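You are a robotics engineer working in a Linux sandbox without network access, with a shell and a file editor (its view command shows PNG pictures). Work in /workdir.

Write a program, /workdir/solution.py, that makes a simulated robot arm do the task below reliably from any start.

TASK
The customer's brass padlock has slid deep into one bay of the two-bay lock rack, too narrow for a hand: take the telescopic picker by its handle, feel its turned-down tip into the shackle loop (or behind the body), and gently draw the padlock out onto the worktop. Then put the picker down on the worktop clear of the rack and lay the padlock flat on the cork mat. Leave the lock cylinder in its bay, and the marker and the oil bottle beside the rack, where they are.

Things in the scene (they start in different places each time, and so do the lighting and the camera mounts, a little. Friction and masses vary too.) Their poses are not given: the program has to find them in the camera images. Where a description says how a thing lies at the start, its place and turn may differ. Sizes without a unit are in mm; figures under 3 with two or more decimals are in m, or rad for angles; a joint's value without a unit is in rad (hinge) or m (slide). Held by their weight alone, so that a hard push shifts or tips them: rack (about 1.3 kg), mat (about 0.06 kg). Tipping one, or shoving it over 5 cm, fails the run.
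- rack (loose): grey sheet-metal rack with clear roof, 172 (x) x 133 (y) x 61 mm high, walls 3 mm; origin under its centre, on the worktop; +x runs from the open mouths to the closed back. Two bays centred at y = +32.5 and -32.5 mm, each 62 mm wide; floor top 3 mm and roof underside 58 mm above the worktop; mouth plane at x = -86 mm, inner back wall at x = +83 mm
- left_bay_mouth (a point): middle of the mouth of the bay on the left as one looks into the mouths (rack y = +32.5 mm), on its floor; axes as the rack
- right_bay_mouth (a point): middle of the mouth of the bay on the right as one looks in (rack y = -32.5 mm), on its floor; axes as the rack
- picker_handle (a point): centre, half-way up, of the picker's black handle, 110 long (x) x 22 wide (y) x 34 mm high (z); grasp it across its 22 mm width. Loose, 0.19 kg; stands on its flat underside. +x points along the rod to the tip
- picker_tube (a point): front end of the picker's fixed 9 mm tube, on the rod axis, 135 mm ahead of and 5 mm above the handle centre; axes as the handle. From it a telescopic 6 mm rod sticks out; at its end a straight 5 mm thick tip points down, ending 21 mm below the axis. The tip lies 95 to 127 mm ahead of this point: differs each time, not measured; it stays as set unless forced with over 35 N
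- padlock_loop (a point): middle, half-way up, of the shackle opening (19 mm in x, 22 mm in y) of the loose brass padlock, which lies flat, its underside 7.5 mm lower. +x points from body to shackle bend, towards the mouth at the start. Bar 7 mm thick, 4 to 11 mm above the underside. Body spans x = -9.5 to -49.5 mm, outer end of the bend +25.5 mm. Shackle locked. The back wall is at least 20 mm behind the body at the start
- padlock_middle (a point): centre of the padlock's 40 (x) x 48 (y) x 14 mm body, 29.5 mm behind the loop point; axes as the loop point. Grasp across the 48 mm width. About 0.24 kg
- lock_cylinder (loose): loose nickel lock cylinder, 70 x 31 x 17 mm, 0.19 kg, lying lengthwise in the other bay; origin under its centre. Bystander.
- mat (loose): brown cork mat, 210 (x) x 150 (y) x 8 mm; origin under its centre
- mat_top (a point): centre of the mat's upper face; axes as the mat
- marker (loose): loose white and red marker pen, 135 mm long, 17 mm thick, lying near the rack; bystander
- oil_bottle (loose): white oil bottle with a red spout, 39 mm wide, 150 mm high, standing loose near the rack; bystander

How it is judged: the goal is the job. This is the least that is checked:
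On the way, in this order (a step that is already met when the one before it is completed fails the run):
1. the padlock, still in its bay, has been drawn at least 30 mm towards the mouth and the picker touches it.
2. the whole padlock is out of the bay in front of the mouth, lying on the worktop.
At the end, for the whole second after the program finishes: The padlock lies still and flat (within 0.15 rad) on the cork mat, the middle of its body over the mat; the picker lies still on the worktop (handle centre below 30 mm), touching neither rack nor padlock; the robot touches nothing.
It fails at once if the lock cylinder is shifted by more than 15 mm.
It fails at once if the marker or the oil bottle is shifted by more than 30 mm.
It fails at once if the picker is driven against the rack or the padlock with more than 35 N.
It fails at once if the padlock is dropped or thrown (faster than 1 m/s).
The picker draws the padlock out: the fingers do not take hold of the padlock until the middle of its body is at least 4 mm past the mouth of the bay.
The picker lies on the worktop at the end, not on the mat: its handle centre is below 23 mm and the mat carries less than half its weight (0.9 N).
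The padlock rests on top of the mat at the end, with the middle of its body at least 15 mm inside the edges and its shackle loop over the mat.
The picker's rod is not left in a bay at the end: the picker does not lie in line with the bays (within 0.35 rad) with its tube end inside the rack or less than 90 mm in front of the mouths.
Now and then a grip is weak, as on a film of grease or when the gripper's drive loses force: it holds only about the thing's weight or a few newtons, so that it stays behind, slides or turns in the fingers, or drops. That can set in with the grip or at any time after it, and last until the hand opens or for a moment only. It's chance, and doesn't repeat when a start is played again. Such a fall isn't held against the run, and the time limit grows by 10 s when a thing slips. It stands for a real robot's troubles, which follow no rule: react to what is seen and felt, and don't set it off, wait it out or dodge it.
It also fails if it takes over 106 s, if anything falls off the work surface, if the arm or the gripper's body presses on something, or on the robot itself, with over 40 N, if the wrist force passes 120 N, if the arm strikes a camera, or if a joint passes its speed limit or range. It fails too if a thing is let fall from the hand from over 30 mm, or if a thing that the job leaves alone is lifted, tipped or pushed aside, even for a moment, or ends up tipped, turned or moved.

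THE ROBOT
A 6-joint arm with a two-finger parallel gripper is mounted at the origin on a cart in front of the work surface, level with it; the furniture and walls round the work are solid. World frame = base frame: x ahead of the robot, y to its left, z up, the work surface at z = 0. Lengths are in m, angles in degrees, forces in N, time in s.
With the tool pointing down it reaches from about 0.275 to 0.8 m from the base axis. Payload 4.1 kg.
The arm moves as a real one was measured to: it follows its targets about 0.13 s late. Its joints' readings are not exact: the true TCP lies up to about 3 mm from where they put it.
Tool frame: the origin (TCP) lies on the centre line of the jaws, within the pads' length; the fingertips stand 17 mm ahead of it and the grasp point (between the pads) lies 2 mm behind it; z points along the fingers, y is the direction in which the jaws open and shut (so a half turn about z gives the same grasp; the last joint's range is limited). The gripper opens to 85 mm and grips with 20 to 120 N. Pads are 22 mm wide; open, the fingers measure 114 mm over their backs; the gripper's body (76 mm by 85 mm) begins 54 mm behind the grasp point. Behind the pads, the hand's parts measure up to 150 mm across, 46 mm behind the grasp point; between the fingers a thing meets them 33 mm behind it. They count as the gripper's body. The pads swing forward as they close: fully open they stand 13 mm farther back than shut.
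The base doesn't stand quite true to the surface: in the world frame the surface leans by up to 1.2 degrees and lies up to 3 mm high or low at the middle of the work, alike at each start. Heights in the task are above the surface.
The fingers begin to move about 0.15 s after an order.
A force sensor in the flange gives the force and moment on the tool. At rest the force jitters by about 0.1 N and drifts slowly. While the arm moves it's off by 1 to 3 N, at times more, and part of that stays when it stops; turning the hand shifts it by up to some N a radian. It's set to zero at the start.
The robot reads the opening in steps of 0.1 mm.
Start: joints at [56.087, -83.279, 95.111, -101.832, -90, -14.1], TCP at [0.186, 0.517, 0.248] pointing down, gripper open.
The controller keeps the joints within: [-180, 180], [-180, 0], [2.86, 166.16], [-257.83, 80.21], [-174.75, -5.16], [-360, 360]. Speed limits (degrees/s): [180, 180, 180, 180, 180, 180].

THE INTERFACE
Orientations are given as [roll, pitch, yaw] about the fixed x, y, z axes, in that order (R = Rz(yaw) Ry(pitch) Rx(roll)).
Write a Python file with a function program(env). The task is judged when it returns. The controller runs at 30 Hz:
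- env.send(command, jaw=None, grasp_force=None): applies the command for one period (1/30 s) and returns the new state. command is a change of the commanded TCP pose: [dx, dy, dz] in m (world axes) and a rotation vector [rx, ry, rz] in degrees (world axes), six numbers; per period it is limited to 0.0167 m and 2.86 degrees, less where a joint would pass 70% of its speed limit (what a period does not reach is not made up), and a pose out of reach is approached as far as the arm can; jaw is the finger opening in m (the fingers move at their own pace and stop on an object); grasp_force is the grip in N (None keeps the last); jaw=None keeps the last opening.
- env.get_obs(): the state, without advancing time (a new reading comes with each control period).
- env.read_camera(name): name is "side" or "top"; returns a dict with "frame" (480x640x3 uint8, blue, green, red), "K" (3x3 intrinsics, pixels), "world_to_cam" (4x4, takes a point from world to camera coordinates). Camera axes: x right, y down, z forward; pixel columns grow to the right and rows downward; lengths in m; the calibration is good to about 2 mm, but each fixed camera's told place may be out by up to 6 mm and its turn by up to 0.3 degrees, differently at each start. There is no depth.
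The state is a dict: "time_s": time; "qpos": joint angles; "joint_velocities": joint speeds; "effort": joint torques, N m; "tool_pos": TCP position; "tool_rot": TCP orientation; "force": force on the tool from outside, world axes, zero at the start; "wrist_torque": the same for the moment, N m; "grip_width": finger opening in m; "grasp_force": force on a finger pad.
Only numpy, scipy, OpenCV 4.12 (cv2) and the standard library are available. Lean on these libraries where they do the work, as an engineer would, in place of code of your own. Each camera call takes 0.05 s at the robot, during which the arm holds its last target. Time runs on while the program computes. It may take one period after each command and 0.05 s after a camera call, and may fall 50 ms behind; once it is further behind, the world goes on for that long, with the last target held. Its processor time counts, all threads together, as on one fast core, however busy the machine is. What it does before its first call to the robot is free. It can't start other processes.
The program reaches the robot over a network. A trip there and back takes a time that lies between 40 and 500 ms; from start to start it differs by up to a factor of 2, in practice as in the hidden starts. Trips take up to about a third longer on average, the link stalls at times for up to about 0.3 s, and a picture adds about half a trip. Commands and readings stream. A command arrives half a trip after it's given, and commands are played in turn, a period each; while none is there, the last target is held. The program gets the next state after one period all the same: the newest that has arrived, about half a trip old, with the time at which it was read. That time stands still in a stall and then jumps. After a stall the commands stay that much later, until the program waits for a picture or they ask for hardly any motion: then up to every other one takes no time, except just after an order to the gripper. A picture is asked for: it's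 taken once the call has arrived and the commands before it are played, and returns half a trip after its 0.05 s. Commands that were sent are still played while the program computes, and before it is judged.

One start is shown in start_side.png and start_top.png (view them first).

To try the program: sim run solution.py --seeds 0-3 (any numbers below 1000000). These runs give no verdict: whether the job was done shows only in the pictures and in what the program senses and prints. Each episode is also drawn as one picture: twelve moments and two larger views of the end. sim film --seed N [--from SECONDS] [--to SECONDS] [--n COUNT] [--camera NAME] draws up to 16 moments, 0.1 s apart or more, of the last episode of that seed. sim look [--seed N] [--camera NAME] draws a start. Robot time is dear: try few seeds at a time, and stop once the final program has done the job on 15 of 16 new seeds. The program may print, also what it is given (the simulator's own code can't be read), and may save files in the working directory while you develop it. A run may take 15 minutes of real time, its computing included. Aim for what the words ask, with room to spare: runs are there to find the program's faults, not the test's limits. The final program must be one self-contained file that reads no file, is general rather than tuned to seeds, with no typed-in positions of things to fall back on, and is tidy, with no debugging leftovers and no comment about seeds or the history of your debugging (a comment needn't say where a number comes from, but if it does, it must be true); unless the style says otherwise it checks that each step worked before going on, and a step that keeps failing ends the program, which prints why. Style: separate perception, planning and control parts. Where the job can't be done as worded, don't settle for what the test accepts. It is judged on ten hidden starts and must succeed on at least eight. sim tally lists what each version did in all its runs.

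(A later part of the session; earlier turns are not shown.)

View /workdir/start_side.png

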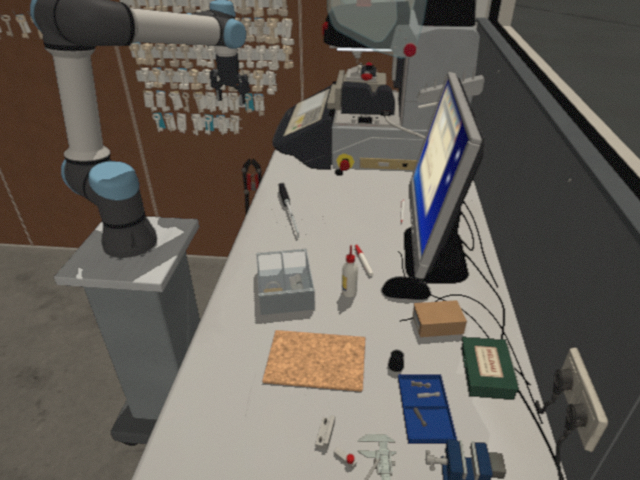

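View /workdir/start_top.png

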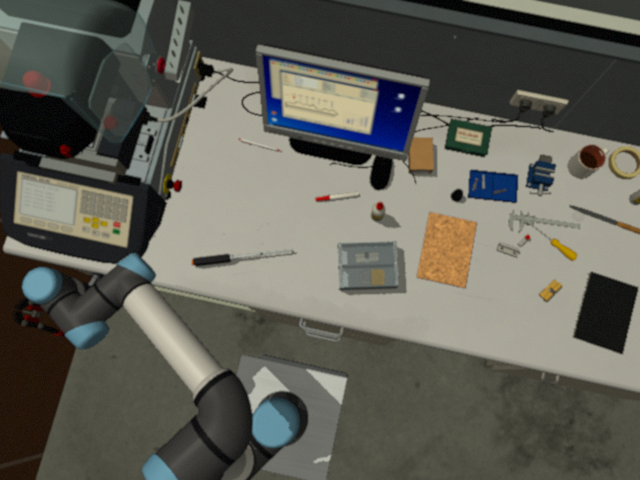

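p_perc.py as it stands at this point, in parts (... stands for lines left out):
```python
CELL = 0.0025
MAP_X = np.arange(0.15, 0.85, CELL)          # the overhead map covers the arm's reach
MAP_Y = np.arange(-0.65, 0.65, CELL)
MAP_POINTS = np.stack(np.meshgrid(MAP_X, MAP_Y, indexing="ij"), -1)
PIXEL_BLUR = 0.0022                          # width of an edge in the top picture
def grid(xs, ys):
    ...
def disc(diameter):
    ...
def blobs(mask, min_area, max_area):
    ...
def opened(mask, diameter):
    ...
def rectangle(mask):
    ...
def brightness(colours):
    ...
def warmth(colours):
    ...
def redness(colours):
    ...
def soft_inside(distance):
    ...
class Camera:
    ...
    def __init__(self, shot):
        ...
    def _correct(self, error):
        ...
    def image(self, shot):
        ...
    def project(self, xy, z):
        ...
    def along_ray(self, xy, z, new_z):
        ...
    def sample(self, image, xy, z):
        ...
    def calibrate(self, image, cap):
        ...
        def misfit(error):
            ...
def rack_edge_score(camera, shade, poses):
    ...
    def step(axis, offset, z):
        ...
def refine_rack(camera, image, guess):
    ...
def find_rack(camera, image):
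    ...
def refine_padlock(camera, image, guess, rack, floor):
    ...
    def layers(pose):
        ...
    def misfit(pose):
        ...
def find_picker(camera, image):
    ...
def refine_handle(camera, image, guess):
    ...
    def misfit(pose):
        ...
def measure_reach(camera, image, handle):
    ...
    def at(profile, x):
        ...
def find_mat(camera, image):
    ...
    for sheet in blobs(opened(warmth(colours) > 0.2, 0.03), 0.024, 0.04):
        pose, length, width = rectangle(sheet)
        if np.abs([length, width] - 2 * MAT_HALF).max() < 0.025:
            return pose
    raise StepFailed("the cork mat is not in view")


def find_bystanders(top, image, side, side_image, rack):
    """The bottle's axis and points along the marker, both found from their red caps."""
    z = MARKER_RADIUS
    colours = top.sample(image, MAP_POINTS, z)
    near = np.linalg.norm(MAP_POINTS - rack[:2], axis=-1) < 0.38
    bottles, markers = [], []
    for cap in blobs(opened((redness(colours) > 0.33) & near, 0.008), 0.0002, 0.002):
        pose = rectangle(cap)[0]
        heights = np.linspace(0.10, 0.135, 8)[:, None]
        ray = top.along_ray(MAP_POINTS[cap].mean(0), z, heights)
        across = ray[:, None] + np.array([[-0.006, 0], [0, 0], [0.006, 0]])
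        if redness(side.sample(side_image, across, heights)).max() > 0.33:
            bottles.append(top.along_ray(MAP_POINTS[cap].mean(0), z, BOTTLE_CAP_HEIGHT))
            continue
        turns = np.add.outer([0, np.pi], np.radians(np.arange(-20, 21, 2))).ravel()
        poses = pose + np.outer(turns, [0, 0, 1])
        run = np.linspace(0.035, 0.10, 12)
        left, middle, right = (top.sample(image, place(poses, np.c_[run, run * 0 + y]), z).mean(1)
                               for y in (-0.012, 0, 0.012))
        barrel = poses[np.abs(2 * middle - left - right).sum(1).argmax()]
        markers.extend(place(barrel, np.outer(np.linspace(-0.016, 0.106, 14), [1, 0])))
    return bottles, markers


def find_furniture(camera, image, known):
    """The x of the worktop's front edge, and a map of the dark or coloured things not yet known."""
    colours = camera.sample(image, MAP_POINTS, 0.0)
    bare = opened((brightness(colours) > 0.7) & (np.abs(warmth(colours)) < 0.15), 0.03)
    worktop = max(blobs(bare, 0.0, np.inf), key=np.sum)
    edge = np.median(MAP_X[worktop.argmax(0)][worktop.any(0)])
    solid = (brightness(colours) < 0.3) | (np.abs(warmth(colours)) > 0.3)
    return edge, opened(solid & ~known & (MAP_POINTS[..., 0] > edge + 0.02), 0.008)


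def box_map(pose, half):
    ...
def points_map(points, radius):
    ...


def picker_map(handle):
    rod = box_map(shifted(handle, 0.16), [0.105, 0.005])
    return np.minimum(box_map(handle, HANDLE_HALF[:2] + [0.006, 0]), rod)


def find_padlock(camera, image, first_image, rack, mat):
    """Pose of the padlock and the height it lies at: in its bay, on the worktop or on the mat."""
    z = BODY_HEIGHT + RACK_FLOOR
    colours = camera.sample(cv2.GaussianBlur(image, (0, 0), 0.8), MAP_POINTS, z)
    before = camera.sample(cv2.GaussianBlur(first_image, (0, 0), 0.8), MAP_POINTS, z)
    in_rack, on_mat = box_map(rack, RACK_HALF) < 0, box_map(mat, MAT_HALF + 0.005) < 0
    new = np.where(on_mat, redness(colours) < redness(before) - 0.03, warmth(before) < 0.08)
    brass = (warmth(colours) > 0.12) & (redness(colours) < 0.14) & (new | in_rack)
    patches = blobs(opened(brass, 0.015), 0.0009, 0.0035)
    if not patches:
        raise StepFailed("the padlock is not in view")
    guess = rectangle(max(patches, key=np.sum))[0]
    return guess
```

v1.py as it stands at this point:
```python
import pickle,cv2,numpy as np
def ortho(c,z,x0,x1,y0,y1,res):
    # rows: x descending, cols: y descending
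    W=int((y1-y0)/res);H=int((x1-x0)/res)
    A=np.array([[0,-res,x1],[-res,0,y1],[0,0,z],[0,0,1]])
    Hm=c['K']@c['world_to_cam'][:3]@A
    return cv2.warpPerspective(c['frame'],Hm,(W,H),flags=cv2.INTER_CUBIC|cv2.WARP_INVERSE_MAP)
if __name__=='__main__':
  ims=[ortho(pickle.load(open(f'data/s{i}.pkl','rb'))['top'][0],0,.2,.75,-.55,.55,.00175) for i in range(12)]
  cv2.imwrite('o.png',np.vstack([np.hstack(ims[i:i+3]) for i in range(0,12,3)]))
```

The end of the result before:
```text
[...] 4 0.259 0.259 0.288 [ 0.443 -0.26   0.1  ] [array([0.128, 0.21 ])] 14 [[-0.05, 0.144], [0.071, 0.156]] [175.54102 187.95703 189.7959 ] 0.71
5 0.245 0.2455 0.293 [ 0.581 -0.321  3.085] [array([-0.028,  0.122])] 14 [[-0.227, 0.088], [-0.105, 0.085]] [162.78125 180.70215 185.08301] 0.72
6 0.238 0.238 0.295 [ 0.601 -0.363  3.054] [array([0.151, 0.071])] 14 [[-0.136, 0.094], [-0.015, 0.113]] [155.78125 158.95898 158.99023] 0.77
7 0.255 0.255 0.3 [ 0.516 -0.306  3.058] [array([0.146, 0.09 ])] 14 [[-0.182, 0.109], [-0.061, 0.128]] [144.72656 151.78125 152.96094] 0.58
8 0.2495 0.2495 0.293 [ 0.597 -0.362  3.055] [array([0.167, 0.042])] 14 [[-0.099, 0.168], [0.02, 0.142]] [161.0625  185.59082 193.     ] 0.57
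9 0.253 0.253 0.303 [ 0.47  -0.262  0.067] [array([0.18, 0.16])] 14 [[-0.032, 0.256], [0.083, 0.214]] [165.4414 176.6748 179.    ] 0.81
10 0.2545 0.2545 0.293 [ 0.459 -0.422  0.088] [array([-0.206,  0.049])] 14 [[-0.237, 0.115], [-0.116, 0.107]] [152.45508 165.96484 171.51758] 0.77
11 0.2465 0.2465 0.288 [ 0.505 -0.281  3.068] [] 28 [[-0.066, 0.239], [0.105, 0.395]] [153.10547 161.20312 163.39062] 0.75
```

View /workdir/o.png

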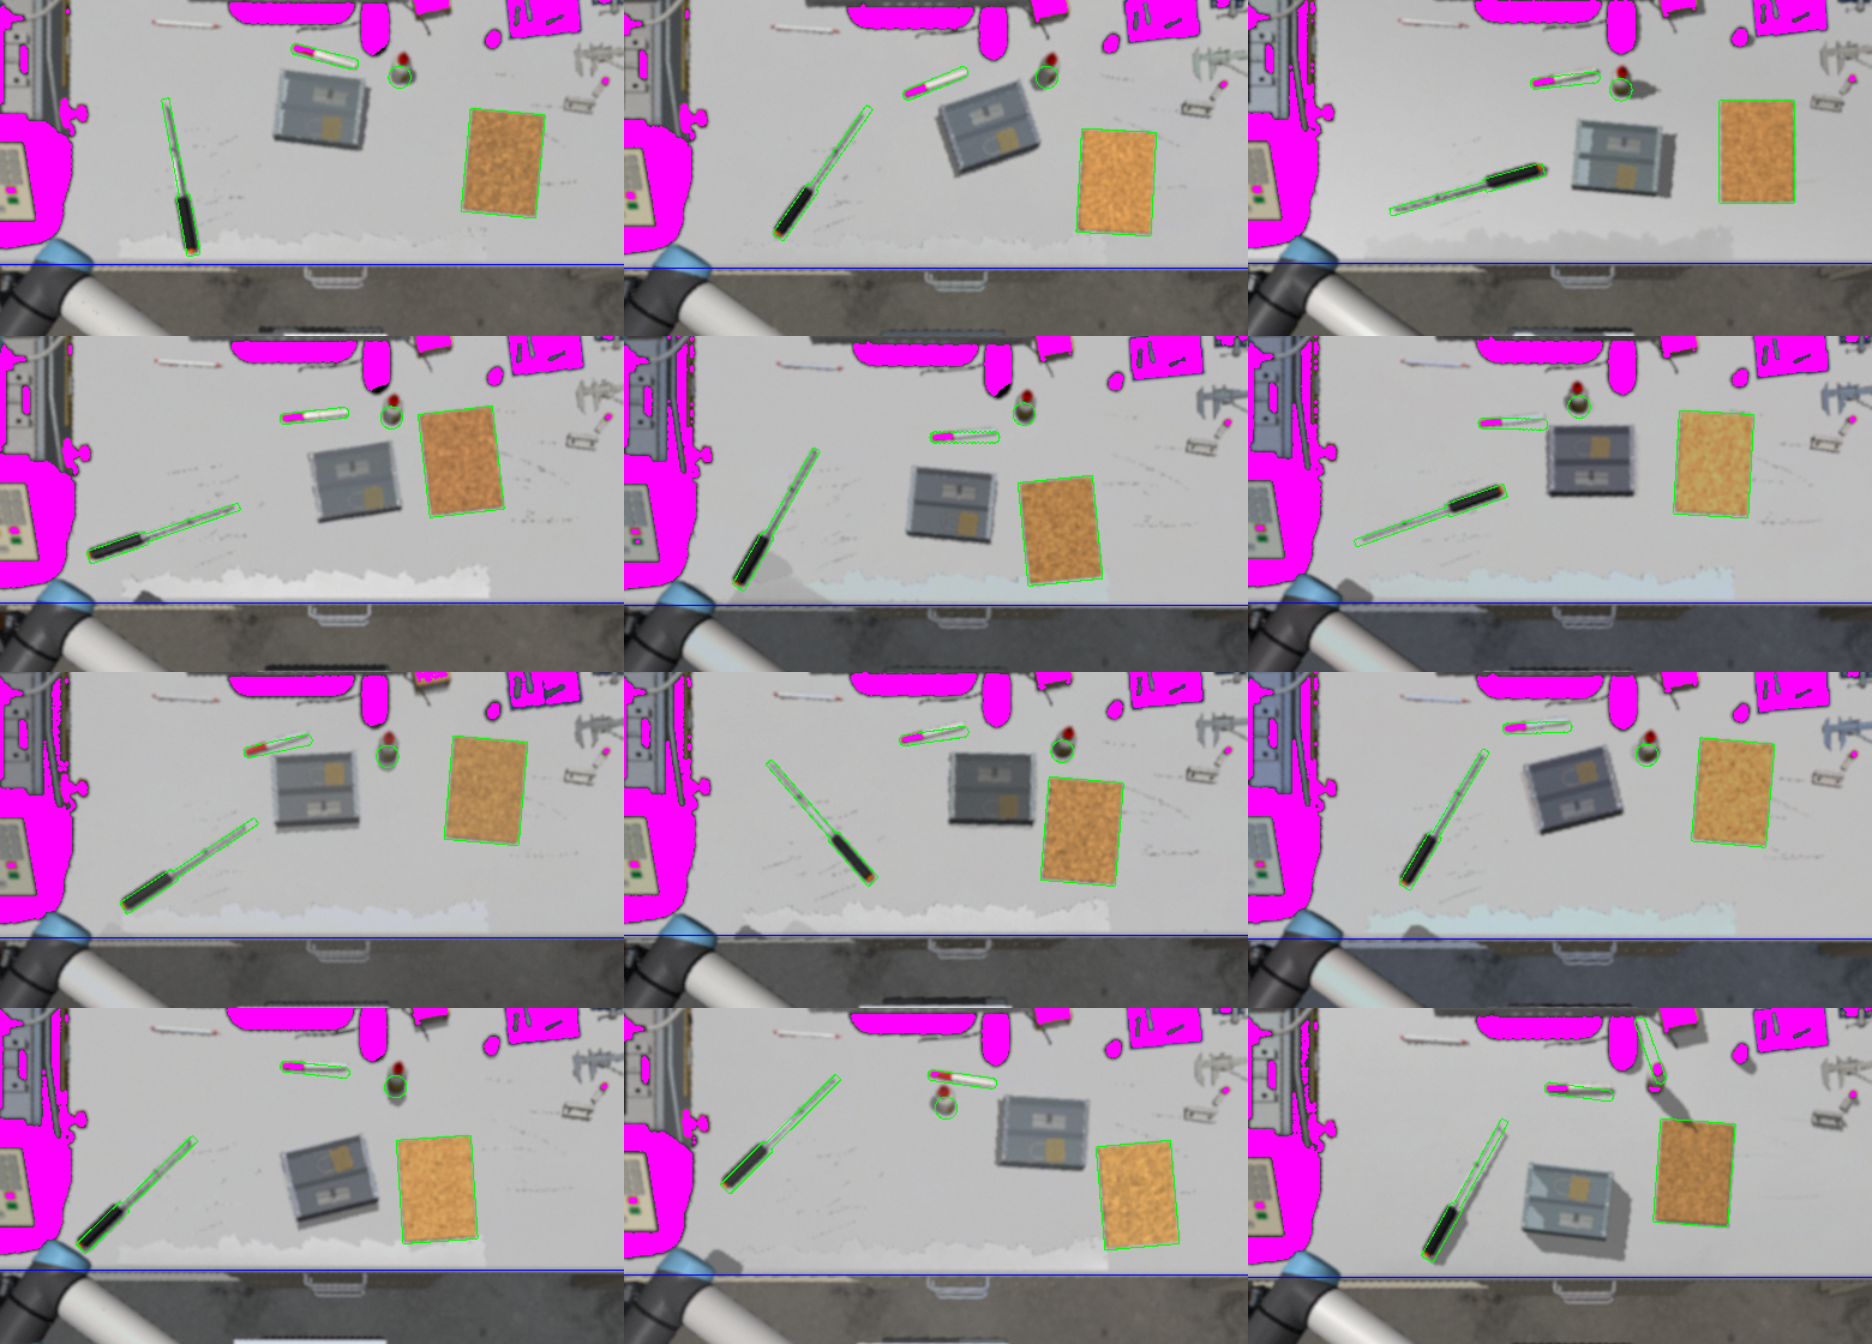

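```bash
cd /workdir; python3 - <<'E'
s=open('p_perc.py').read()
a=s.index('def find_bystanders'); b=s.index('def find_furniture')
s=s[:a]+'''def find_bystanders(top, image, side, side_image, rack):
    """The bottle's axis and points along the marker, both found from their red caps."""
    z = MARKER_RADIUS
    near = np.linalg.norm(MAP_POINTS - rack[:2], axis=-1) < 0.38
    red = opened((redness(top.sample(image, MAP_POINTS, z)) > 0.3) & near, 0.008)
    bottles, markers = [], []
    for cap in blobs(red, 0.0002, 0.0025):
        middle = MAP_POINTS[cap].mean(0)
        heights = np.linspace(0.10, 0.135, 8)[:, None]
        ray = top.along_ray(middle, z, heights)[:, None] + np.outer([-0.008, 0, 0.008], [1, 0])
        if redness(side.sample(side_image, ray, heights)).max() > 0.2:
            bottles.append(top.along_ray(middle, z, BOTTLE_CAP_HEIGHT))
            continue
        turns = np.add.outer([0, np.pi], np.radians(np.arange(-12, 13, 2))).ravel()
        poses = rectangle(cap)[0] + np.outer(turns, [0, 0, 1])
        run = np.linspace(0.035, 0.10, 12)
        left, barrel, right = (top.sample(image, place(poses, grid(run, [y])[:, 0]), z).mean((1, 2))
                               for y in (-0.011, 0, 0.011))
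        marker = poses[np.argmax(2 * barrel - left - right)]
        markers.extend(place(marker, np.outer(np.linspace(-0.016, 0.106, 14), [1, 0])))
    return bottles, markers


'''+s[b:]
a=s.index('def find_padlock(')
s=s[:a]+'''def find_padlock(camera, image, first_image, rack, mat):
    """Pose of the padlock and the height it lies at: in its bay, on the worktop or on the mat."""
    colours, before = (camera.sample(cv2.GaussianBlur(i, (0, 0), 0.8), MAP_POINTS, BODY_HEIGHT)
                       for i in (image, first_image))
    in_rack, on_mat = box_map(rack, RACK_HALF) < 0, box_map(mat, MAT_HALF + 0.005) < 0
    new = np.where(on_mat, redness(colours) < redness(before) - 0.03, warmth(before) < 0.08)
    brass = (warmth(colours) > 0.12) & (redness(colours) < 0.14) & (new | in_rack)
    patches = blobs(opened(brass, 0.015), 0.0009, 0.0035)
    if not patches:
        raise StepFailed("the padlock is not in view")
    guess = rectangle(max(patches, key=np.sum))[0]
    if box_distance(local(rack, guess), RACK_HALF) < 0:
        guess[2] = rack[2] + np.pi
        return refine_padlock(camera, image, guess, rack, RACK_FLOOR), RACK_FLOOR
    floor = MAT_HEIGHT if box_distance(local(mat, guess), MAT_HALF) < 0 else 0.0
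    turns = guess + np.outer(np.arange(4) * np.pi / 2, [0, 0, 1])
    arc = np.linspace(-1.2, 1.2, 12)
    bend = place(turns, np.c_[SHACKLE_END_X - 0.018 + 0.0145 * np.cos(arc), 0.0145 * np.sin(arc)])
    change = camera.sample(np.abs(image - first_image), bend, floor + SHACKLE_HEIGHT)
    return refine_padlock(camera, image, turns[change.mean((1, 2)).argmax()], rack, floor), floor


class Scene:
    """Where the things are, and maps of the distance to each kind of obstacle."""

    def __init__(self, top_shot, side_shot, cap):
        self.camera = Camera(top_shot)
        self.first_image = image = self.camera.image(top_shot)
        self.camera.calibrate(image, cap)
        side = Camera(side_shot)
        self.side = (side, side.image(side_shot))
        self.rack, self.padlock = find_rack(self.camera, image)
        self.padlock_floor = RACK_FLOOR
        self.picker = find_picker(self.camera, image)
        self.reach = measure_reach(self.camera, image, self.picker)
        self.map_obstacles()

    def map_obstacles(self):
        """Measure what stays put in the first picture, with the camera as calibrated by now."""
        camera, image = self.camera, self.first_image
        self.mat = find_mat(camera, image)
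        bottles, markers = find_bystanders(camera, image, *self.side, self.rack)
        bottle = points_map(bottles, BOTTLE_RADIUS)
        marker = points_map(markers, MARKER_RADIUS)
        self.mat_map = box_map(self.mat, MAT_HALF)
        known = ((box_map(self.rack, RACK_HALF) < 0.06) | (picker_map(self.picker) < 0.02)
                 | (self.mat_map < 0.015) | (bottle < 0.04) | (marker < 0.01))
        edge, furniture = find_furniture(camera, image, known)
        self.tall_map = np.minimum(ndimage.distance_transform_edt(~furniture) * CELL - 0.01, bottle)
        self.low_map = np.minimum(self.tall_map, marker)
        self.edge_map = MAP_POINTS[..., 0] - edge

    def update_rack(self, image):
        self.rack = refine_rack(self.camera, image, self.rack)

    def update_picker(self, image):
        self.picker = find_picker(self.camera, image)

    def update_padlock(self, image):
        self.padlock, self.padlock_floor = find_padlock(self.camera, image, self.first_image,
                                                        self.rack, self.mat)

    def past_mouth(self, point):
        """How far a point lies in front of the rack's mouths."""
        return -RACK_HALF[0] - local(self.rack, point)[..., 0]
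'''
open('p_perc.py','w').write(s)
E
cat > p_plan.py <<'E'


# ------------------------------------------------------------------------------------------------
# Planning
# ------------------------------------------------------------------------------------------------

PICKER_GRIP_X = 0.018                        # grip at the centres of mass, so nothing wants to turn
PADLOCK_GRIP_X = 0.005
HITCH = 0.0365                               # middle of the padlock's body to the tip that pulls it
STANDOFF = 0.018                             # tip to mouth before going in
ENOUGH_ROOM = 0.035
RADII = np.linalg.norm(MAP_POINTS, axis=-1)
REACH_MAP = np.minimum(RADII - 0.275, 0.80 - RADII)


def circles(xs, ys, radius):
    return np.array([(x, y, radius) for x in xs for y in ys])


def hand_outline(x):
    """The gripper's body and knuckles, holding a thing at x."""
    return np.r_[circles([x], [0], 0.046), circles([x], [-0.05, 0.05], 0.023)]


def picker_parts(scene, low_map):
    """Pairs of an outline, made of circles, and the map of what that outline must keep off."""
    body = np.r_[circles(np.linspace(-0.05, 0.045, 5), [0], 0.015),
                 circles(np.linspace(0.07, scene.reach, 9), [0], 0.006),
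                 circles([PICKER_GRIP_X], [-0.025, 0.025], 0.016)]
    return [(body, low_map), (hand_outline(PICKER_GRIP_X), scene.tall_map),
            (circles([PICKER_GRIP_X], [0], 0.012), np.minimum(scene.edge_map, REACH_MAP))]


def padlock_parts(scene, low_map):
    body = np.r_[circles([0], [0], 0.03), circles([0.037], [0], 0.018),
                 circles([PADLOCK_GRIP_X], [-0.034, 0.034], 0.016)]
    return [(body, low_map), (hand_outline(PADLOCK_GRIP_X), scene.tall_map),
            (circles([0], [0], 0.025), np.minimum(scene.edge_map, REACH_MAP + 0.025))]


def clearance(poses, parts):
    """The smallest gap between the outlines and their obstacles, for each of a stack of poses."""
    gaps = []
    for outline, distances in parts:
        cells = np.rint((place(poses, outline[:, :2]) - MAP_POINTS[0, 0]) / CELL).astype(int)
        cells = np.clip(cells, 0, np.array(distances.shape) - 1)
        gaps.append((distances[cells[..., 0], cells[..., 1]] - outline[:, 2]).min(-1))
    return np.min(gaps, 0)


def moved(poses, x):
    """A stack of poses, each moved along its own x axis."""
    return np.concatenate([place(poses, [x, 0]), poses[..., 2:]], -1)


def plan_route(start, goals, parts, pivot=0.0):
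    """Roomy, short path of poses to one of the goals, and the smallest gap along it.

    A lattice search, then straightened. The thing turns about the point `pivot` on its x axis.
    """
    step, turn = 0.02, np.radians(12)
    start, goals = moved(start, pivot), moved(np.atleast_2d(goals), pivot)
    goals[:, 2] = start[2] + wrap(goals[:, 2] - start[2])
    goals = np.r_[goals, goals - np.outer(np.sign(goals[:, 2] - start[2]), [0, 0, 2 * np.pi])]
    goals = goals[np.abs(goals[:, 2] - start[2]) < 19 * turn]
    ends = np.r_[goals, [start]]
    spacing = np.array([step, step, turn])
    low = np.floor((ends.min(0) - [0.26, 0.12, 1.6] - start) / spacing)
    high = np.ceil((ends.max(0) + [0.26, 0.12, 1.6] - start) / spacing)
    low[2], high[2] = max(low[2], -19), min(high[2], 19)
    shape = (high - low + 1).astype(int)
    nodes = start + (np.indices(shape).reshape(3, -1).T + low) * spacing
    gaps = clearance(moved(nodes, -pivot), parts)
    costs = 1 + (np.maximum(ENOUGH_ROOM - gaps, 0) / 0.008) ** 2 + 1000 * (gaps < 0)
    index = np.arange(len(nodes)).reshape(shape)
    links = [(index[:-1], index[1:], 1.0), (index[:, :-1], index[:, 1:], 1.0),
             (index[:-1, :-1], index[1:, 1:], 1.41), (index[:-1, 1:], index[1:, :-1], 1.41),
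             (index[..., :-1], index[..., 1:], 1.5)]
    a, b = (np.concatenate([link[i].ravel() for link in links]) for i in (0, 1))
    lengths = np.concatenate([np.full(link[0].size, link[2]) for link in links])
    graph = sparse.csr_matrix((lengths * (costs[a] + costs[b]), (a, b)), shape=(len(nodes),) * 2)
    end_nodes = index[tuple((np.rint((ends - start) / spacing) - low).astype(int).T)]
    totals, parents = dijkstra(graph, False, end_nodes[-1], return_predecessors=True)
    best = totals[end_nodes[:-1]].argmin()
    chain = [end_nodes[best]]
    while parents[chain[-1]] >= 0:
        chain.append(parents[chain[-1]])
    corners = np.r_[nodes[chain[::-1]], [goals[best]]]
    room = np.minimum(clearance(moved(corners, -pivot), parts), ENOUGH_ROOM)

    path, i = [], 0
    while i < len(corners) - 1:
        for j in range(len(corners) - 1, i, -1):
            line = moved(np.linspace(corners[i], corners[j], 40), -pivot)
            if clearance(line, parts).min() >= room[i:j + 1].min() - 0.004:
                break
        path.extend(line)
        i = j
    path = np.array(path)
    return path, clearance(path, parts).min()


@dataclass
class Draw:
    """A way into the bay and out again, as poses of the picker's tip."""
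    entry: np.ndarray
    loop: np.ndarray
    pull: np.ndarray


def plan_draw(scene):
    """Choose the slant of the rod and the end of the pull that leave the hand the most room."""
    rack, mouth = scene.rack, -RACK_HALF[0]
    loop = local(rack, place(scene.padlock, [LOOP_X, 0]))
    bay = np.copysign(BAY_Y, loop[1])
    picker = picker_parts(scene, scene.low_map)
    padlock = padlock_parts(scene, np.minimum(scene.low_map, box_map(rack, RACK_HALF)))

    def tip_poses(corners):
        corners = np.array(corners)
        dense = np.concatenate([np.linspace(a, b, 12) for a, b in zip(corners, corners[1:])])
        return np.c_[place(rack, dense[:, :2]), dense[:, 2] + rack[2]]

    def room(tips):
        return min(clearance(moved(tips, -scene.reach), picker).min(), ENOUGH_ROOM)

    def way_in(slant):
        return tip_poses([(mouth - STANDOFF, loop[1], slant), (*loop, slant)])

    def way_out(slant, distance, sideways, swing):
        clear = min(mouth - HITCH - BODY_HALF[0], loop[0] - 0.02)
        return tip_poses([(*loop, slant), (min(mouth, loop[0] - 0.01), bay, slant),
                          (clear, bay, (slant + swing) / 2),
                          (clear - distance, bay + sideways, swing)])

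    def merit(slant, distance, sideways, swing):
        tips = way_out(slant, distance, sideways, swing)
        body = scene.padlock[:2]
        for tip in tips[:, :2]:                                  # the padlock trails the tip
            heading = np.arctan2(*(tip - body)[::-1])
            body = place([*tip, heading], [-HITCH, 0])
        grasp_room = clearance(np.r_[body, heading][None], padlock)[0]
        return (min(room(tips), grasp_room)
                - 0.03 * distance - 0.06 * abs(sideways) - 0.008 * abs(swing - slant))

    slant = max(np.radians(np.arange(-12, 13, 3)), key=lambda s: room(way_in(s)) - 0.02 * abs(s))
    options = [(slant, distance, sideways, swing) for distance in (0.035, 0.05, 0.07)
               for sideways in (-0.035, -0.018, 0, 0.018, 0.035)
               for swing in slant + np.radians(np.arange(-30, 31, 10))]
    inwards, pull = way_in(slant), way_out(*max(options, key=lambda o: merit(*o)))
    if min(room(inwards), room(pull)) < 0:
        raise StepFailed("there is no room for the hand in front of the bay")
    return Draw(inwards[0], inwards[-1], pull)


def carrying_map(scene):
    """What a picker carried just above the worktop must keep off."""
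    return np.min([scene.low_map, scene.mat_map, box_map(scene.rack, RACK_HALF)], 0)


def plan_picker_route(scene, start, goals):
    path, gap = plan_route(start, goals, picker_parts(scene, carrying_map(scene)), pivot=0.09)
    if gap < -0.005:
        raise StepFailed("there is no clear way for the picker")
    return path


def plan_parking(scene, start, padlock):
    """Path to a near place for the picker, away from the rack, the padlock and the padlock's way."""
    beside_rack = scene.past_mouth(MAP_POINTS) - 0.09
    keep_off = np.min([carrying_map(scene), points_map([padlock], 0.055), beside_rack,
                       scene.edge_map], 0)
    offsets = np.stack(np.meshgrid(np.arange(-0.24, 0.25, 0.02), np.arange(-0.12, 0.13, 0.02),
                                   np.radians(np.arange(-72, 73, 12))), -1).reshape(-1, 3)
    poses = start + offsets
    room = np.minimum(clearance(poses, picker_parts(scene, keep_off)), 0.025)
    travel = np.linalg.norm(offsets * [1, 1, 0.15], axis=1)
    return plan_picker_route(scene, start, poses[np.argmax(room - 0.04 * travel)])


def plan_padlock_route(scene):
    """Path to the middle of the mat and the height to carry at: low if there is a way round."""
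    goals = np.array([[*scene.mat[:2], yaw] for yaw in np.radians(np.arange(0, 360, 12))])
    round_about = np.min([scene.low_map, box_map(scene.rack, RACK_HALF),
                          picker_map(scene.picker)], 0)
    for height, obstacles in ((0.02, round_about), (RACK_HEIGHT + 0.018, scene.tall_map)):
        parts = padlock_parts(scene, obstacles)
        path, gap = plan_route(scene.padlock, moved(goals, -0.012), parts)
        if gap > min(0.008, clearance(path[:1], parts)[0] - 0.005):
            return path, height
    raise StepFailed("there is no clear way to the mat")


def transit_height(scene, start, goal):
    """Height for the empty hand: over the rack, or over the bottle if the way leads near it."""
    line = np.c_[np.linspace(start[:2], goal[:2], 30), np.zeros(30)]
    return 0.10 if clearance(line, [(circles([0], [0], 0.09), scene.tall_map)]).min() > 0 else 0.19
E
cat > p_ctl.py <<'E'


# ------------------------------------------------------------------------------------------------
# Control
# ------------------------------------------------------------------------------------------------

RATE = 30
TURN_RADIUS = 0.25                           # a turn counts as this much travel per radian
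COLLISION_FORCE = 15.0


class Arm:
    """Moves the TCP through targets [x, y, z, yaw, pitch], with the tool pointing down."""

    def __init__(self, env):
        self.env = env
        self.jaw = self.squeeze = None
        self.history = []
        self._record(env.get_obs())
        self.target = np.r_[self.position, np.radians(self.state["tool_rot"][2]), 0.0]
        self.sent = (np.array(self.state["tool_pos"]),
                     Rotation.from_euler("xyz", self.state["tool_rot"], degrees=True))

    def _record(self, state):
        self.state = state
        self.position = (state["tool_pos"] - WORKTOP_TO_BASE[:3, 3]) @ WORKTOP_TO_BASE[:3, :3]
        self.history.append(np.r_[state["force"], state["wrist_torque"]])

    def send(self, target):
        position = WORKTOP_TO_BASE[:3] @ np.r_[target[:3], 1]
        rotation = (Rotation.from_matrix(WORKTOP_TO_BASE[:3, :3])
                    * Rotation.from_euler("xyz", [np.pi, target[4], target[3]]))
        turn = (rotation * self.sent[1].inv()).as_rotvec(degrees=True)
        command = np.r_[position - self.sent[0], turn]
        self.target, self.sent = np.array(target), (position, rotation)
        self._record(self.env.send(command, jaw=self.jaw, grasp_force=self.squeeze))

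    def wrench(self, samples=3):
        return np.mean(self.history[-samples:], 0)

    def width(self):
        return self.state["grip_width"]

    def cap(self):
        """Where the blue cap on the wrist is."""
        azimuth = np.radians(self.state["qpos"][0])
        axis = Rotation.from_euler("xyz", self.state["tool_rot"], degrees=True).apply([0, 0, 1])
        return (self.position + np.r_[place([0, 0, azimuth], WRIST_CAP[:2]), 0]
                - WRIST_CAP[2] * axis @ WORKTOP_TO_BASE[:3, :3])

    def hold(self, seconds):
        for _ in range(round(seconds * RATE)):
            self.send(self.target)

    def settle(self):
        """Wait until the readings show the arm at rest on its target."""
        for _ in range(2 * RATE):
            self.send(self.target)
            if (np.linalg.norm(self.position - self.target[:3]) < 0.0004
                    and np.abs(self.state["joint_velocities"]).max() < 1.0):
                return
        if np.linalg.norm(self.position - self.target[:3]) > 0.003:
            raise StepFailed("the arm did not reach its target")

    def glide(self, targets, speed, force_limit=COLLISION_FORCE, check=None):
        """Follow a path with rounded corners, stopping on a collision or when `check` raises."""
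        path = np.vstack([self.target, targets])
        steps = np.linalg.norm(np.diff(path, axis=0) * [1, 1, 1, TURN_RADIUS, TURN_RADIUS], axis=1)
        run = np.r_[0, np.cumsum(steps + 1e-9)]
        ticks = np.linspace(0, run[-1], int(np.ceil(run[-1] / speed * RATE)) + 1)
        ramp = np.hanning(int(7 + 25 * speed))
        ticks = np.pad(ticks, len(ramp) - 2, mode="edge")
        smooth = [np.convolve(np.interp(ticks, run, c), ramp / ramp.sum(), "valid") for c in path.T]
        rest = self.wrench()
        for target in np.transpose(smooth):
            self.send(target)
            if np.linalg.norm((self.wrench() - rest)[:3]) > force_limit:
                raise StepFailed("the hand met something")
            if check:
                check()

    def feel_down(self, depth, speed, lead, touched):
        """Lower the hand until `touched(change in wrench)`; the TCP's height then, or None.

        The target never runs more than `lead` ahead of the newest reading, which bounds the
        overshoot however slow the link is. After a touch the hand goes back to where it was felt.
        """
        rest, bottom = self.wrench(4), self.target[2] - depth
        target, waited = self.target.copy(), 0
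        while self.position[2] > bottom + 0.0002 and waited < 2 * RATE:
            lower = min(target[2], max(target[2] - speed / RATE, self.position[2] - lead, bottom))
            waited = waited + 1 if lower > target[2] - 1e-6 else 0
            target[2] = lower
            self.send(target)
            if touched(self.wrench(2) - rest):
                target[2] = self.position[2]
                self.send(target)
                return target[2]
        return None

    def grip(self, squeeze, width):
        """Shut the fingers on a thing of the given width."""
        self.jaw, self.squeeze = 0.0, squeeze
        opening, widths = self.width(), {}
        for _ in range(3 * RATE):
            self.send(self.target)
            widths[self.state["time_s"]] = self.width()
            recent = list(widths.values())[-5:]
            if len(recent) == 5 and np.ptp(recent) < 0.0003 and recent[-1] < opening - 0.003:
                break
        self.check_grip(width)

    def check_grip(self, width):
        if abs(self.width() - width) > 0.004:
            raise StepFailed(f"the fingers are {self.width() * 1000:.0f} mm apart, "
                             f"not {width * 1000:.0f} mm")

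    def release(self, opening):
        self.jaw = opening
        for _ in range(2 * RATE):
            self.send(self.target)
            if self.width() > opening - 0.008:
                return
E
cat > p_job.py <<'E'


# ------------------------------------------------------------------------------------------------
# The job
# ------------------------------------------------------------------------------------------------

ATTEMPTS = 4
PICKER_GRIP_Z = 0.023                        # TCP above the underside of the thing held
PADLOCK_GRIP_Z = 0.018
PICKER_SQUEEZE, PADLOCK_SQUEEZE = 40.0, 30.0
PICKER_OPENING, PADLOCK_OPENING = 0.048, 0.066
HOVER = 0.085
DIP = np.radians(2.0)                        # rod held nose down, so that the tip touches first
TIP_TORQUE = 0.15                            # at the wrist, from about 0.7 N on the tip
CARRY_TIP_Z = 0.008
PASS_TIP_Z = 0.021                           # clears both the padlock and the roof


class Job:
    def __init__(self, env):
        self.env = env
        self.arm = Arm(env)
        self.scene = Scene(env.read_camera("top"), env.read_camera("side"), self.arm.cap())
        self.home = self.arm.target.copy()
        self.image = self.scene.first_image  # the last picture with the arm out of the way
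        self.hand_turn = 0.0                 # yaw of the hand less that of the thing held
        self.tip_offset = 0.0                # felt height of the tip less the expected one

    def say(self, text):
        print(f"{self.arm.state['time_s']:5.1f} s  {text}")

    def look(self):
        self.arm.settle()
        image = self.scene.camera.image(self.env.read_camera("top"))
        self.scene.camera.calibrate(image, self.arm.cap())
        return image

    def travel(self, goal):
        """Take the empty hand up, across and down to a target."""
        start = self.arm.target
        z = transit_height(self.scene, start, goal)
        corners = np.array([start, goal, goal])
        corners[:2, 2] = np.maximum(corners[:2, 2], z)
        self.arm.glide(corners, 0.35)

    def face(self, pose):
        """Of the two hand yaws that grip a thing, take the one nearer the wrist's mid-range."""
        yaw = np.radians(40) + wrap(2 * (pose[2] - np.radians(40))) / 2
        self.hand_turn = yaw - pose[2]

    def grip_targets(self, poses, x, z):
        """Hand targets that hold a thing at its x, with the TCP at height z."""
        poses = moved(np.atleast_2d(poses), x)
        yaw = np.unwrap(poses[:, 2]) + self.hand_turn
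        return np.c_[poses[:, :2], np.broadcast_to(z, yaw.shape), yaw, np.zeros(len(yaw))]

    def held_targets(self, poses, x, z):
        """The same for a thing already held: the hand's yaw carries on from where it is."""
        targets = self.grip_targets(poses, x, z)
        now = self.arm.target[3]
        targets[:, 3] += now + wrap(targets[0, 3] - now) - targets[0, 3]
        return targets

    # The picker

    def tip_targets(self, tips, z):
        """Hand targets that put the end of the picker's tip at these poses and heights."""
        ahead, below = self.scene.reach - PICKER_GRIP_X, PICKER_GRIP_Z - 0.001
        lift = z - self.tip_offset + below + ahead * DIP
        targets = self.held_targets(tips, below * DIP - ahead, lift)
        targets[:, 4] = DIP * np.cos(self.hand_turn)
        return targets

    def picker_pose(self):
        hand = self.arm.target
        return shifted([hand[0], hand[1], hand[3] - self.hand_turn], -PICKER_GRIP_X)

    def tip_pose(self):
        return shifted(self.picker_pose(), self.scene.reach - (PICKER_GRIP_Z - 0.001) * DIP)

    def move_tip(self, tips, z, speed, force_limit=COLLISION_FORCE):
        self.arm.glide(self.tip_targets(tips, z), speed, force_limit,
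                       lambda: self.arm.check_grip(2 * HANDLE_HALF[1]))

    def feel_with_tip(self, lowest, speed, lead):
        """Lower the tip; the height at which it touches, or None if it gets down to `lowest`."""
        self.arm.settle()
        tip = self.tip_pose()
        level = self.tip_targets(tip, 0.0)[0, 2]
        axis = np.array([np.sin(tip[2]), -np.cos(tip[2]), 0])
        z = self.arm.feel_down(self.arm.target[2] - level - lowest, speed, lead,
                               lambda w: w[3:] @ axis > TIP_TORQUE or w[2] > 4)
        return None if z is None else z - level

    def take_picker(self):
        scene, arm = self.scene, self.arm
        self.face(scene.picker)
        arm.jaw = PICKER_OPENING
        self.travel(self.grip_targets(scene.picker, PICKER_GRIP_X, HOVER)[0])
        self.look()
        heading = scene.picker[2]
        scene.update_rack(self.image)
        scene.update_picker(self.image)
        scene.update_padlock(self.image)
        if self.image is scene.first_image:
            scene.map_obstacles()
        self.hand_turn -= scene.picker[2] - heading - wrap(scene.picker[2] - heading)
        draw = plan_draw(scene)
        arm.glide(self.grip_targets([scene.picker] * 2, PICKER_GRIP_X, [0.06, PICKER_GRIP_Z]), 0.1)
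        self.tip_offset = 0.0
        return draw

    def bring_tip_to_mouth(self, draw):
        scene = self.scene
        self.move_tip(self.tip_pose(), CARRY_TIP_Z, 0.05)
        route = plan_picker_route(scene, self.picker_pose(), shifted(draw.entry, -scene.reach))
        self.move_tip(moved(route, scene.reach), CARRY_TIP_Z, 0.22)
        self.move_tip(draw.entry, 0.005, 0.05)
        touch = self.feel_with_tip(-0.005, 0.006, 0.002)
        self.say(f"worktop touch {touch}")
        if touch is None or touch > 0.004:
            raise StepFailed("the tip does not touch the worktop where it should")
        self.tip_offset -= touch

    def hook_loop(self, draw, extra_depth):
        """Pass the tip over the shackle and lower it until it touches the bay's floor."""
        floor = self.scene.padlock_floor
        inwards = place([0, 0, self.scene.padlock[2]], [-1, 0])
        aim = draw.loop + np.r_[inwards * extra_depth, 0]
        self.move_tip(draw.entry, PASS_TIP_Z, 0.06)
        for _ in range(ATTEMPTS):
            self.move_tip(aim, PASS_TIP_Z, 0.07, force_limit=6)
            touch = self.feel_with_tip(floor - 0.004, 0.012, 0.003)
            self.say(f"bay touch {touch}")
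            if touch is None:
                raise StepFailed("the tip found no floor in the bay")
            if touch < floor + 0.003:
                self.tip_offset -= touch - floor
                return
            on_body = touch > floor + (BODY_HEIGHT + SHACKLE_HEIGHT) / 2 - 0.001
            self.move_tip(aim, PASS_TIP_Z, 0.05)
            aim = aim + np.r_[inwards * (-0.007 if on_body else 0.005), 0]
        raise StepFailed("the tip does not get down into the loop")

    def pull(self, draw):
        tips = np.r_[[self.tip_pose()], draw.pull[3:]]
        tips[:, 2] = np.unwrap(tips[:, 2])
        z = np.interp(self.scene.past_mouth(tips), [0.004, 0.014], [RACK_FLOOR + 0.0015, 0.0012])
        self.move_tip(tips, z, 0.05, force_limit=8)
        slack = shifted(tips[-1], 0.005)
        self.move_tip([slack, slack], np.array([z[-1], PASS_TIP_Z]), 0.05)

    def park_picker(self):
        """Lay the picker down away from the rack and from where the tip has left the padlock."""
        tip = self.tip_pose()
        route = plan_parking(self.scene, self.picker_pose(), place(tip, [HITCH - 0.005, 0]))
        self.move_tip(moved(route, self.scene.reach), PASS_TIP_Z, 0.15)
        self.scene.picker = route[-1]

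    def back_out(self):
        """After trouble, get the rod out of the rack at the height it has."""
        tip = self.tip_pose()
        inside = STANDOFF - self.scene.past_mouth(tip)
        if box_distance(local(self.scene.rack, tip), RACK_HALF) < STANDOFF / 2:
            goal = self.arm.target.copy()
            goal[:2] -= place([0, 0, self.scene.rack[2]], [inside, 0])
            self.arm.glide(goal, 0.06)

    def set_down(self, z, opening):
        """Lower what is held until it rests or the TCP is at z, let go and rise."""
        arm = self.arm
        arm.glide(np.r_[arm.target[:2], min(z + 0.004, arm.target[2]), arm.target[3], 0], 0.04)
        arm.settle()
        arm.feel_down(arm.target[2] - z, 0.008, 0.0015, lambda w: w[2] > 3)
        arm.release(opening)
        arm.glide(np.r_[arm.target[:2], HOVER + 0.015, arm.target[3:]], 0.2)

    def survey(self, *updates):
        """Measure things in a new picture; if the arm hides one, move it out of the way first."""
        for last in (False, True):
            self.image = self.look()
            try:
                for update in updates:
                    update(self.image)
                return
            except StepFailed:
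                if last:
                    raise
                self.travel(self.home)

    def draw_out(self):
        scene, arm = self.scene, self.arm
        for attempt in range(ATTEMPTS):
            draw = self.take_picker()
            try:
                arm.grip(PICKER_SQUEEZE, 2 * HANDLE_HALF[1])
                self.say("picker gripped")
                self.bring_tip_to_mouth(draw)
                self.hook_loop(draw, 0.002 + 0.004 * (attempt % 2))
                self.pull(draw)
                self.say("pulled")
                self.park_picker()
            except StepFailed as trouble:
                self.say(f"{trouble}; putting the picker down")
                self.back_out()
            self.set_down(PICKER_GRIP_Z, PICKER_OPENING)
            self.survey(scene.update_padlock)
            self.say(f"padlock {scene.past_mouth(scene.padlock)} {local(draw.pull[-1],scene.padlock)} {np.degrees(wrap(scene.padlock[2]-scene.rack[2]-np.pi))}")
            if scene.past_mouth(scene.padlock) > 0.04:
                return
            self.survey(scene.update_picker)
        raise StepFailed("the padlock does not come out of its bay")

    # The padlock

    def carry_padlock(self):
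        scene, arm = self.scene, self.arm
        route, height = plan_padlock_route(scene)
        self.face(scene.padlock)
        arm.jaw = PADLOCK_OPENING
        z = scene.padlock_floor + PADLOCK_GRIP_Z
        above, at = self.grip_targets([scene.padlock] * 2, PADLOCK_GRIP_X, [z + 0.03, z])
        self.travel(above)
        arm.glide(at, 0.06)
        try:
            arm.grip(PADLOCK_SQUEEZE, 2 * BODY_HALF[1])
            self.say("padlock gripped")
            targets = self.held_targets(route, PADLOCK_GRIP_X, height + PADLOCK_GRIP_Z)
            arm.glide(targets[0], 0.06)
            arm.glide(targets, 0.2, check=lambda: arm.check_grip(2 * BODY_HALF[1]))
            self.set_down(MAT_HEIGHT + PADLOCK_GRIP_Z, PADLOCK_OPENING)
        except StepFailed as trouble:
            self.say(trouble)
            arm.release(PADLOCK_OPENING)

    def lay_on_mat(self):
        scene, arm = self.scene, self.arm
        for _ in range(ATTEMPTS):
            self.carry_padlock()
            self.travel(np.r_[place([0, 0, -0.3], arm.target[:2]) * 0.85, 0.19, arm.target[3] - 0.3, 0])
            self.survey(scene.update_padlock)
            ends = place(scene.padlock, [[0, 0], [LOOP_X, 0]])
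            self.say(f"padlock on mat {local(scene.mat, ends)}")
            if box_distance(local(scene.mat, ends), MAT_HALF).max() < -0.03:
                return
        raise StepFailed("the padlock does not get onto the mat")


def program(env):
    try:
        job = Job(env)
        job.draw_out()
        job.lay_on_mat()
        job.say("done: the padlock lies on the mat")
    except StepFailed as reason:
        print(f"Stopped: {reason}.")
E
cat > build.sh <<'E'
cat p_head.py p_perc.py p_plan.py p_ctl.py p_job.py > solution.py
cat solution.py dev_tail.py > dev.py
E
cat > dev_tail.py <<'E'

_program=program
def program(env):
    import pickle
    L=[];P=[]
    class E:
        def get_obs(s): return env.get_obs()
        def send(s,c,**k):
            o=env.send(c,**k);L.append((o,np.array(c),k));return o
        def read_camera(s,n):
            r=env.read_camera(n);P.append((n,len(L),r));return r
    try: _program(E())
    finally:
        f='data/r%d.pkl'%(abs(P[0][2]['world_to_cam'][0,0])*1e6);print(f)
        pickle.dump((L,P),open(f,'wb'))
E
sh build.sh
cat > t3.py <<'E'
import pickle,time,glob,sys
from solution import *
def draw(a,pose,parts,col):
    for o,_ in parts[:2]:
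        for p,r in zip(place(pose,o[:,:2]),o[:,2]):
            c=(p-MAP_POINTS[0,0])/CELL;cv2.circle(a,(int(c[1]),int(c[0])),int(r/CELL),col,1)
B=[]
for i in range(int(sys.argv[1]),int(sys.argv[1])+12):
    d=pickle.load(open(f'data/s{i}.pkl','rb'));T=[time.process_time()]
    sc=Scene(d['top'][0],d['side'][0],np.array([.186,.517,.248+.308-.0065]));T.append(time.process_time())
    sc.update_padlock(sc.first_image)
    a=np.clip(sc.camera.sample(sc.first_image,MAP_POINTS,0)*190,0,255).astype(np.uint8)
    a[np.abs(sc.low_map)<.002]=(255,0,255)
    try:
        dr=plan_draw(sc);T.append(time.process_time())
        r=plan_picker_route(sc,sc.picker,shifted(dr.entry,-sc.reach));T.append(time.process_time())
        pp=picker_parts(sc,carrying_map(sc))
        for p in r[::13]: draw(a,p,pp[:1],(0,160,0))
        e=shifted(dr.pull[-1],-sc.reach);draw(a,e,pp,(0,0,255));draw(a,shifted(dr.loop,-sc.reach),pp,(0,200,255))
        pad=place(dr.pull[-1],[HITCH,0]);k=plan_parking(sc,e,pad);T.append(time.process_time());draw(a,k[-1],pp,(255,0,0))
        sc.picker=k[-1];sc.padlock=np.r_[pad,sc.rack[2]+np.pi];r2,h=plan_padlock_route(sc);T.append(time.process_time())
        for p in r2[::13]: draw(a,p,padlock_parts(sc,sc.low_map)[:1],(255,255,0))
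        print(i,np.diff(T).round(2),'route gap',clearance(r,pp).min().round(3),'turn',np.degrees(r[-1,2]-r[0,2]).round(),len(r)//40,'pull gap',clearance(moved(dr.pull,-sc.reach),picker_parts(sc,sc.low_map)).min().round(3),local(sc.rack,dr.pull[-1]).round(3),np.degrees(dr.pull[[0,-1],2]-sc.rack[2]).round(),h,len(r2)//40,clearance(r2,padlock_parts(sc,np.minimum(sc.low_map,box_map(sc.rack,RACK_HALF)))).min().round(3))
    except StepFailed as e: print(i,e)
    B.append(cv2.resize(a[::-1,::-1],None,fx=1.2,fy=1.2))
cv2.imwrite('o.png',np.vstack([np.hstack(B[i:i+3]) for i in range(0,12,3)]))
E
OMP_NUM_THREADS=1 python3 t3.py 0
```

View /workdir/o.png

```text
0 [2.14 0.39 0.06 0.11 0.17] route gap 0.012 turn -107.0 1 pull gap 0.038 [-0.177 -0.068] [ 0. 30.] 0.02 4 0.026
1 [1.78 0.48 0.06 0.14 0.19] route gap 0.012 turn -36.0 1 pull gap 0.113 [-0.192 -0.032] [0. 0.] 0.02 3 0.03
2 [1.09 0.53 0.09 0.17 0.24] route gap 0.012 turn 160.0 1 pull gap 0.103 [-0.193 -0.033] [0. 0.] 0.02 4 0.028
3 [1.   0.51 0.08 0.14 0.19] route gap 0.011 turn -10.0 1 pull gap 0.084 [-0.192 -0.033] [0. 0.] 0.02 5 0.032
4 [1.07 0.49 0.07 0.15 0.18] route gap 0.012 turn -66.0 1 pull gap 0.035 [-0.193 -0.032] [ 0. 20.] 0.02 4 0.031
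5 [1.1  0.69 0.15 0.17 0.31] route gap 0.013 turn 170.0 1 pull gap 0.041 [-0.178 -0.003] [9. 9.] 0.079 2 -0.093
6 [1.64 0.47 0.07 0.15 0.21] route gap 0.011 turn -30.0 1 pull gap 0.038 [-0.213  0.014] [ 0. 30.] 0.02 4 0.029
7 [0.78 0.57 0.06 0.11 0.16] route gap 0.013 turn -132.0 1 pull gap 0.071 [-0.192 -0.032] [0. 0.] 0.02 4 0.036
8 [0.95 0.39 0.05 0.13 0.19] route gap 0.011 turn -45.0 1 pull gap 0.043 [-0.193  0.033] [ 0. 10.] 0.02 4 0.032
9 [3.19 0.35 0.05 0.12 0.23] route gap 0.012 turn -30.0 1 pull gap 0.045 [-0.192  0.032] [0. 0.] 0.079 1 -0.093
10 [0.91 0.52 0.09 0.14 0.18] route gap 0.009 turn -40.0 1 pull gap 0.036 [-0.178 -0.015] [9. 9.] 0.02 4 0.012
11 [1.2  0.42 0.06 0.12 0.16] route gap 0.012 turn -67.0 2 pull gap 0.045 [-0.193  0.032] [  0. -30.] 0.02 4 0.029
```

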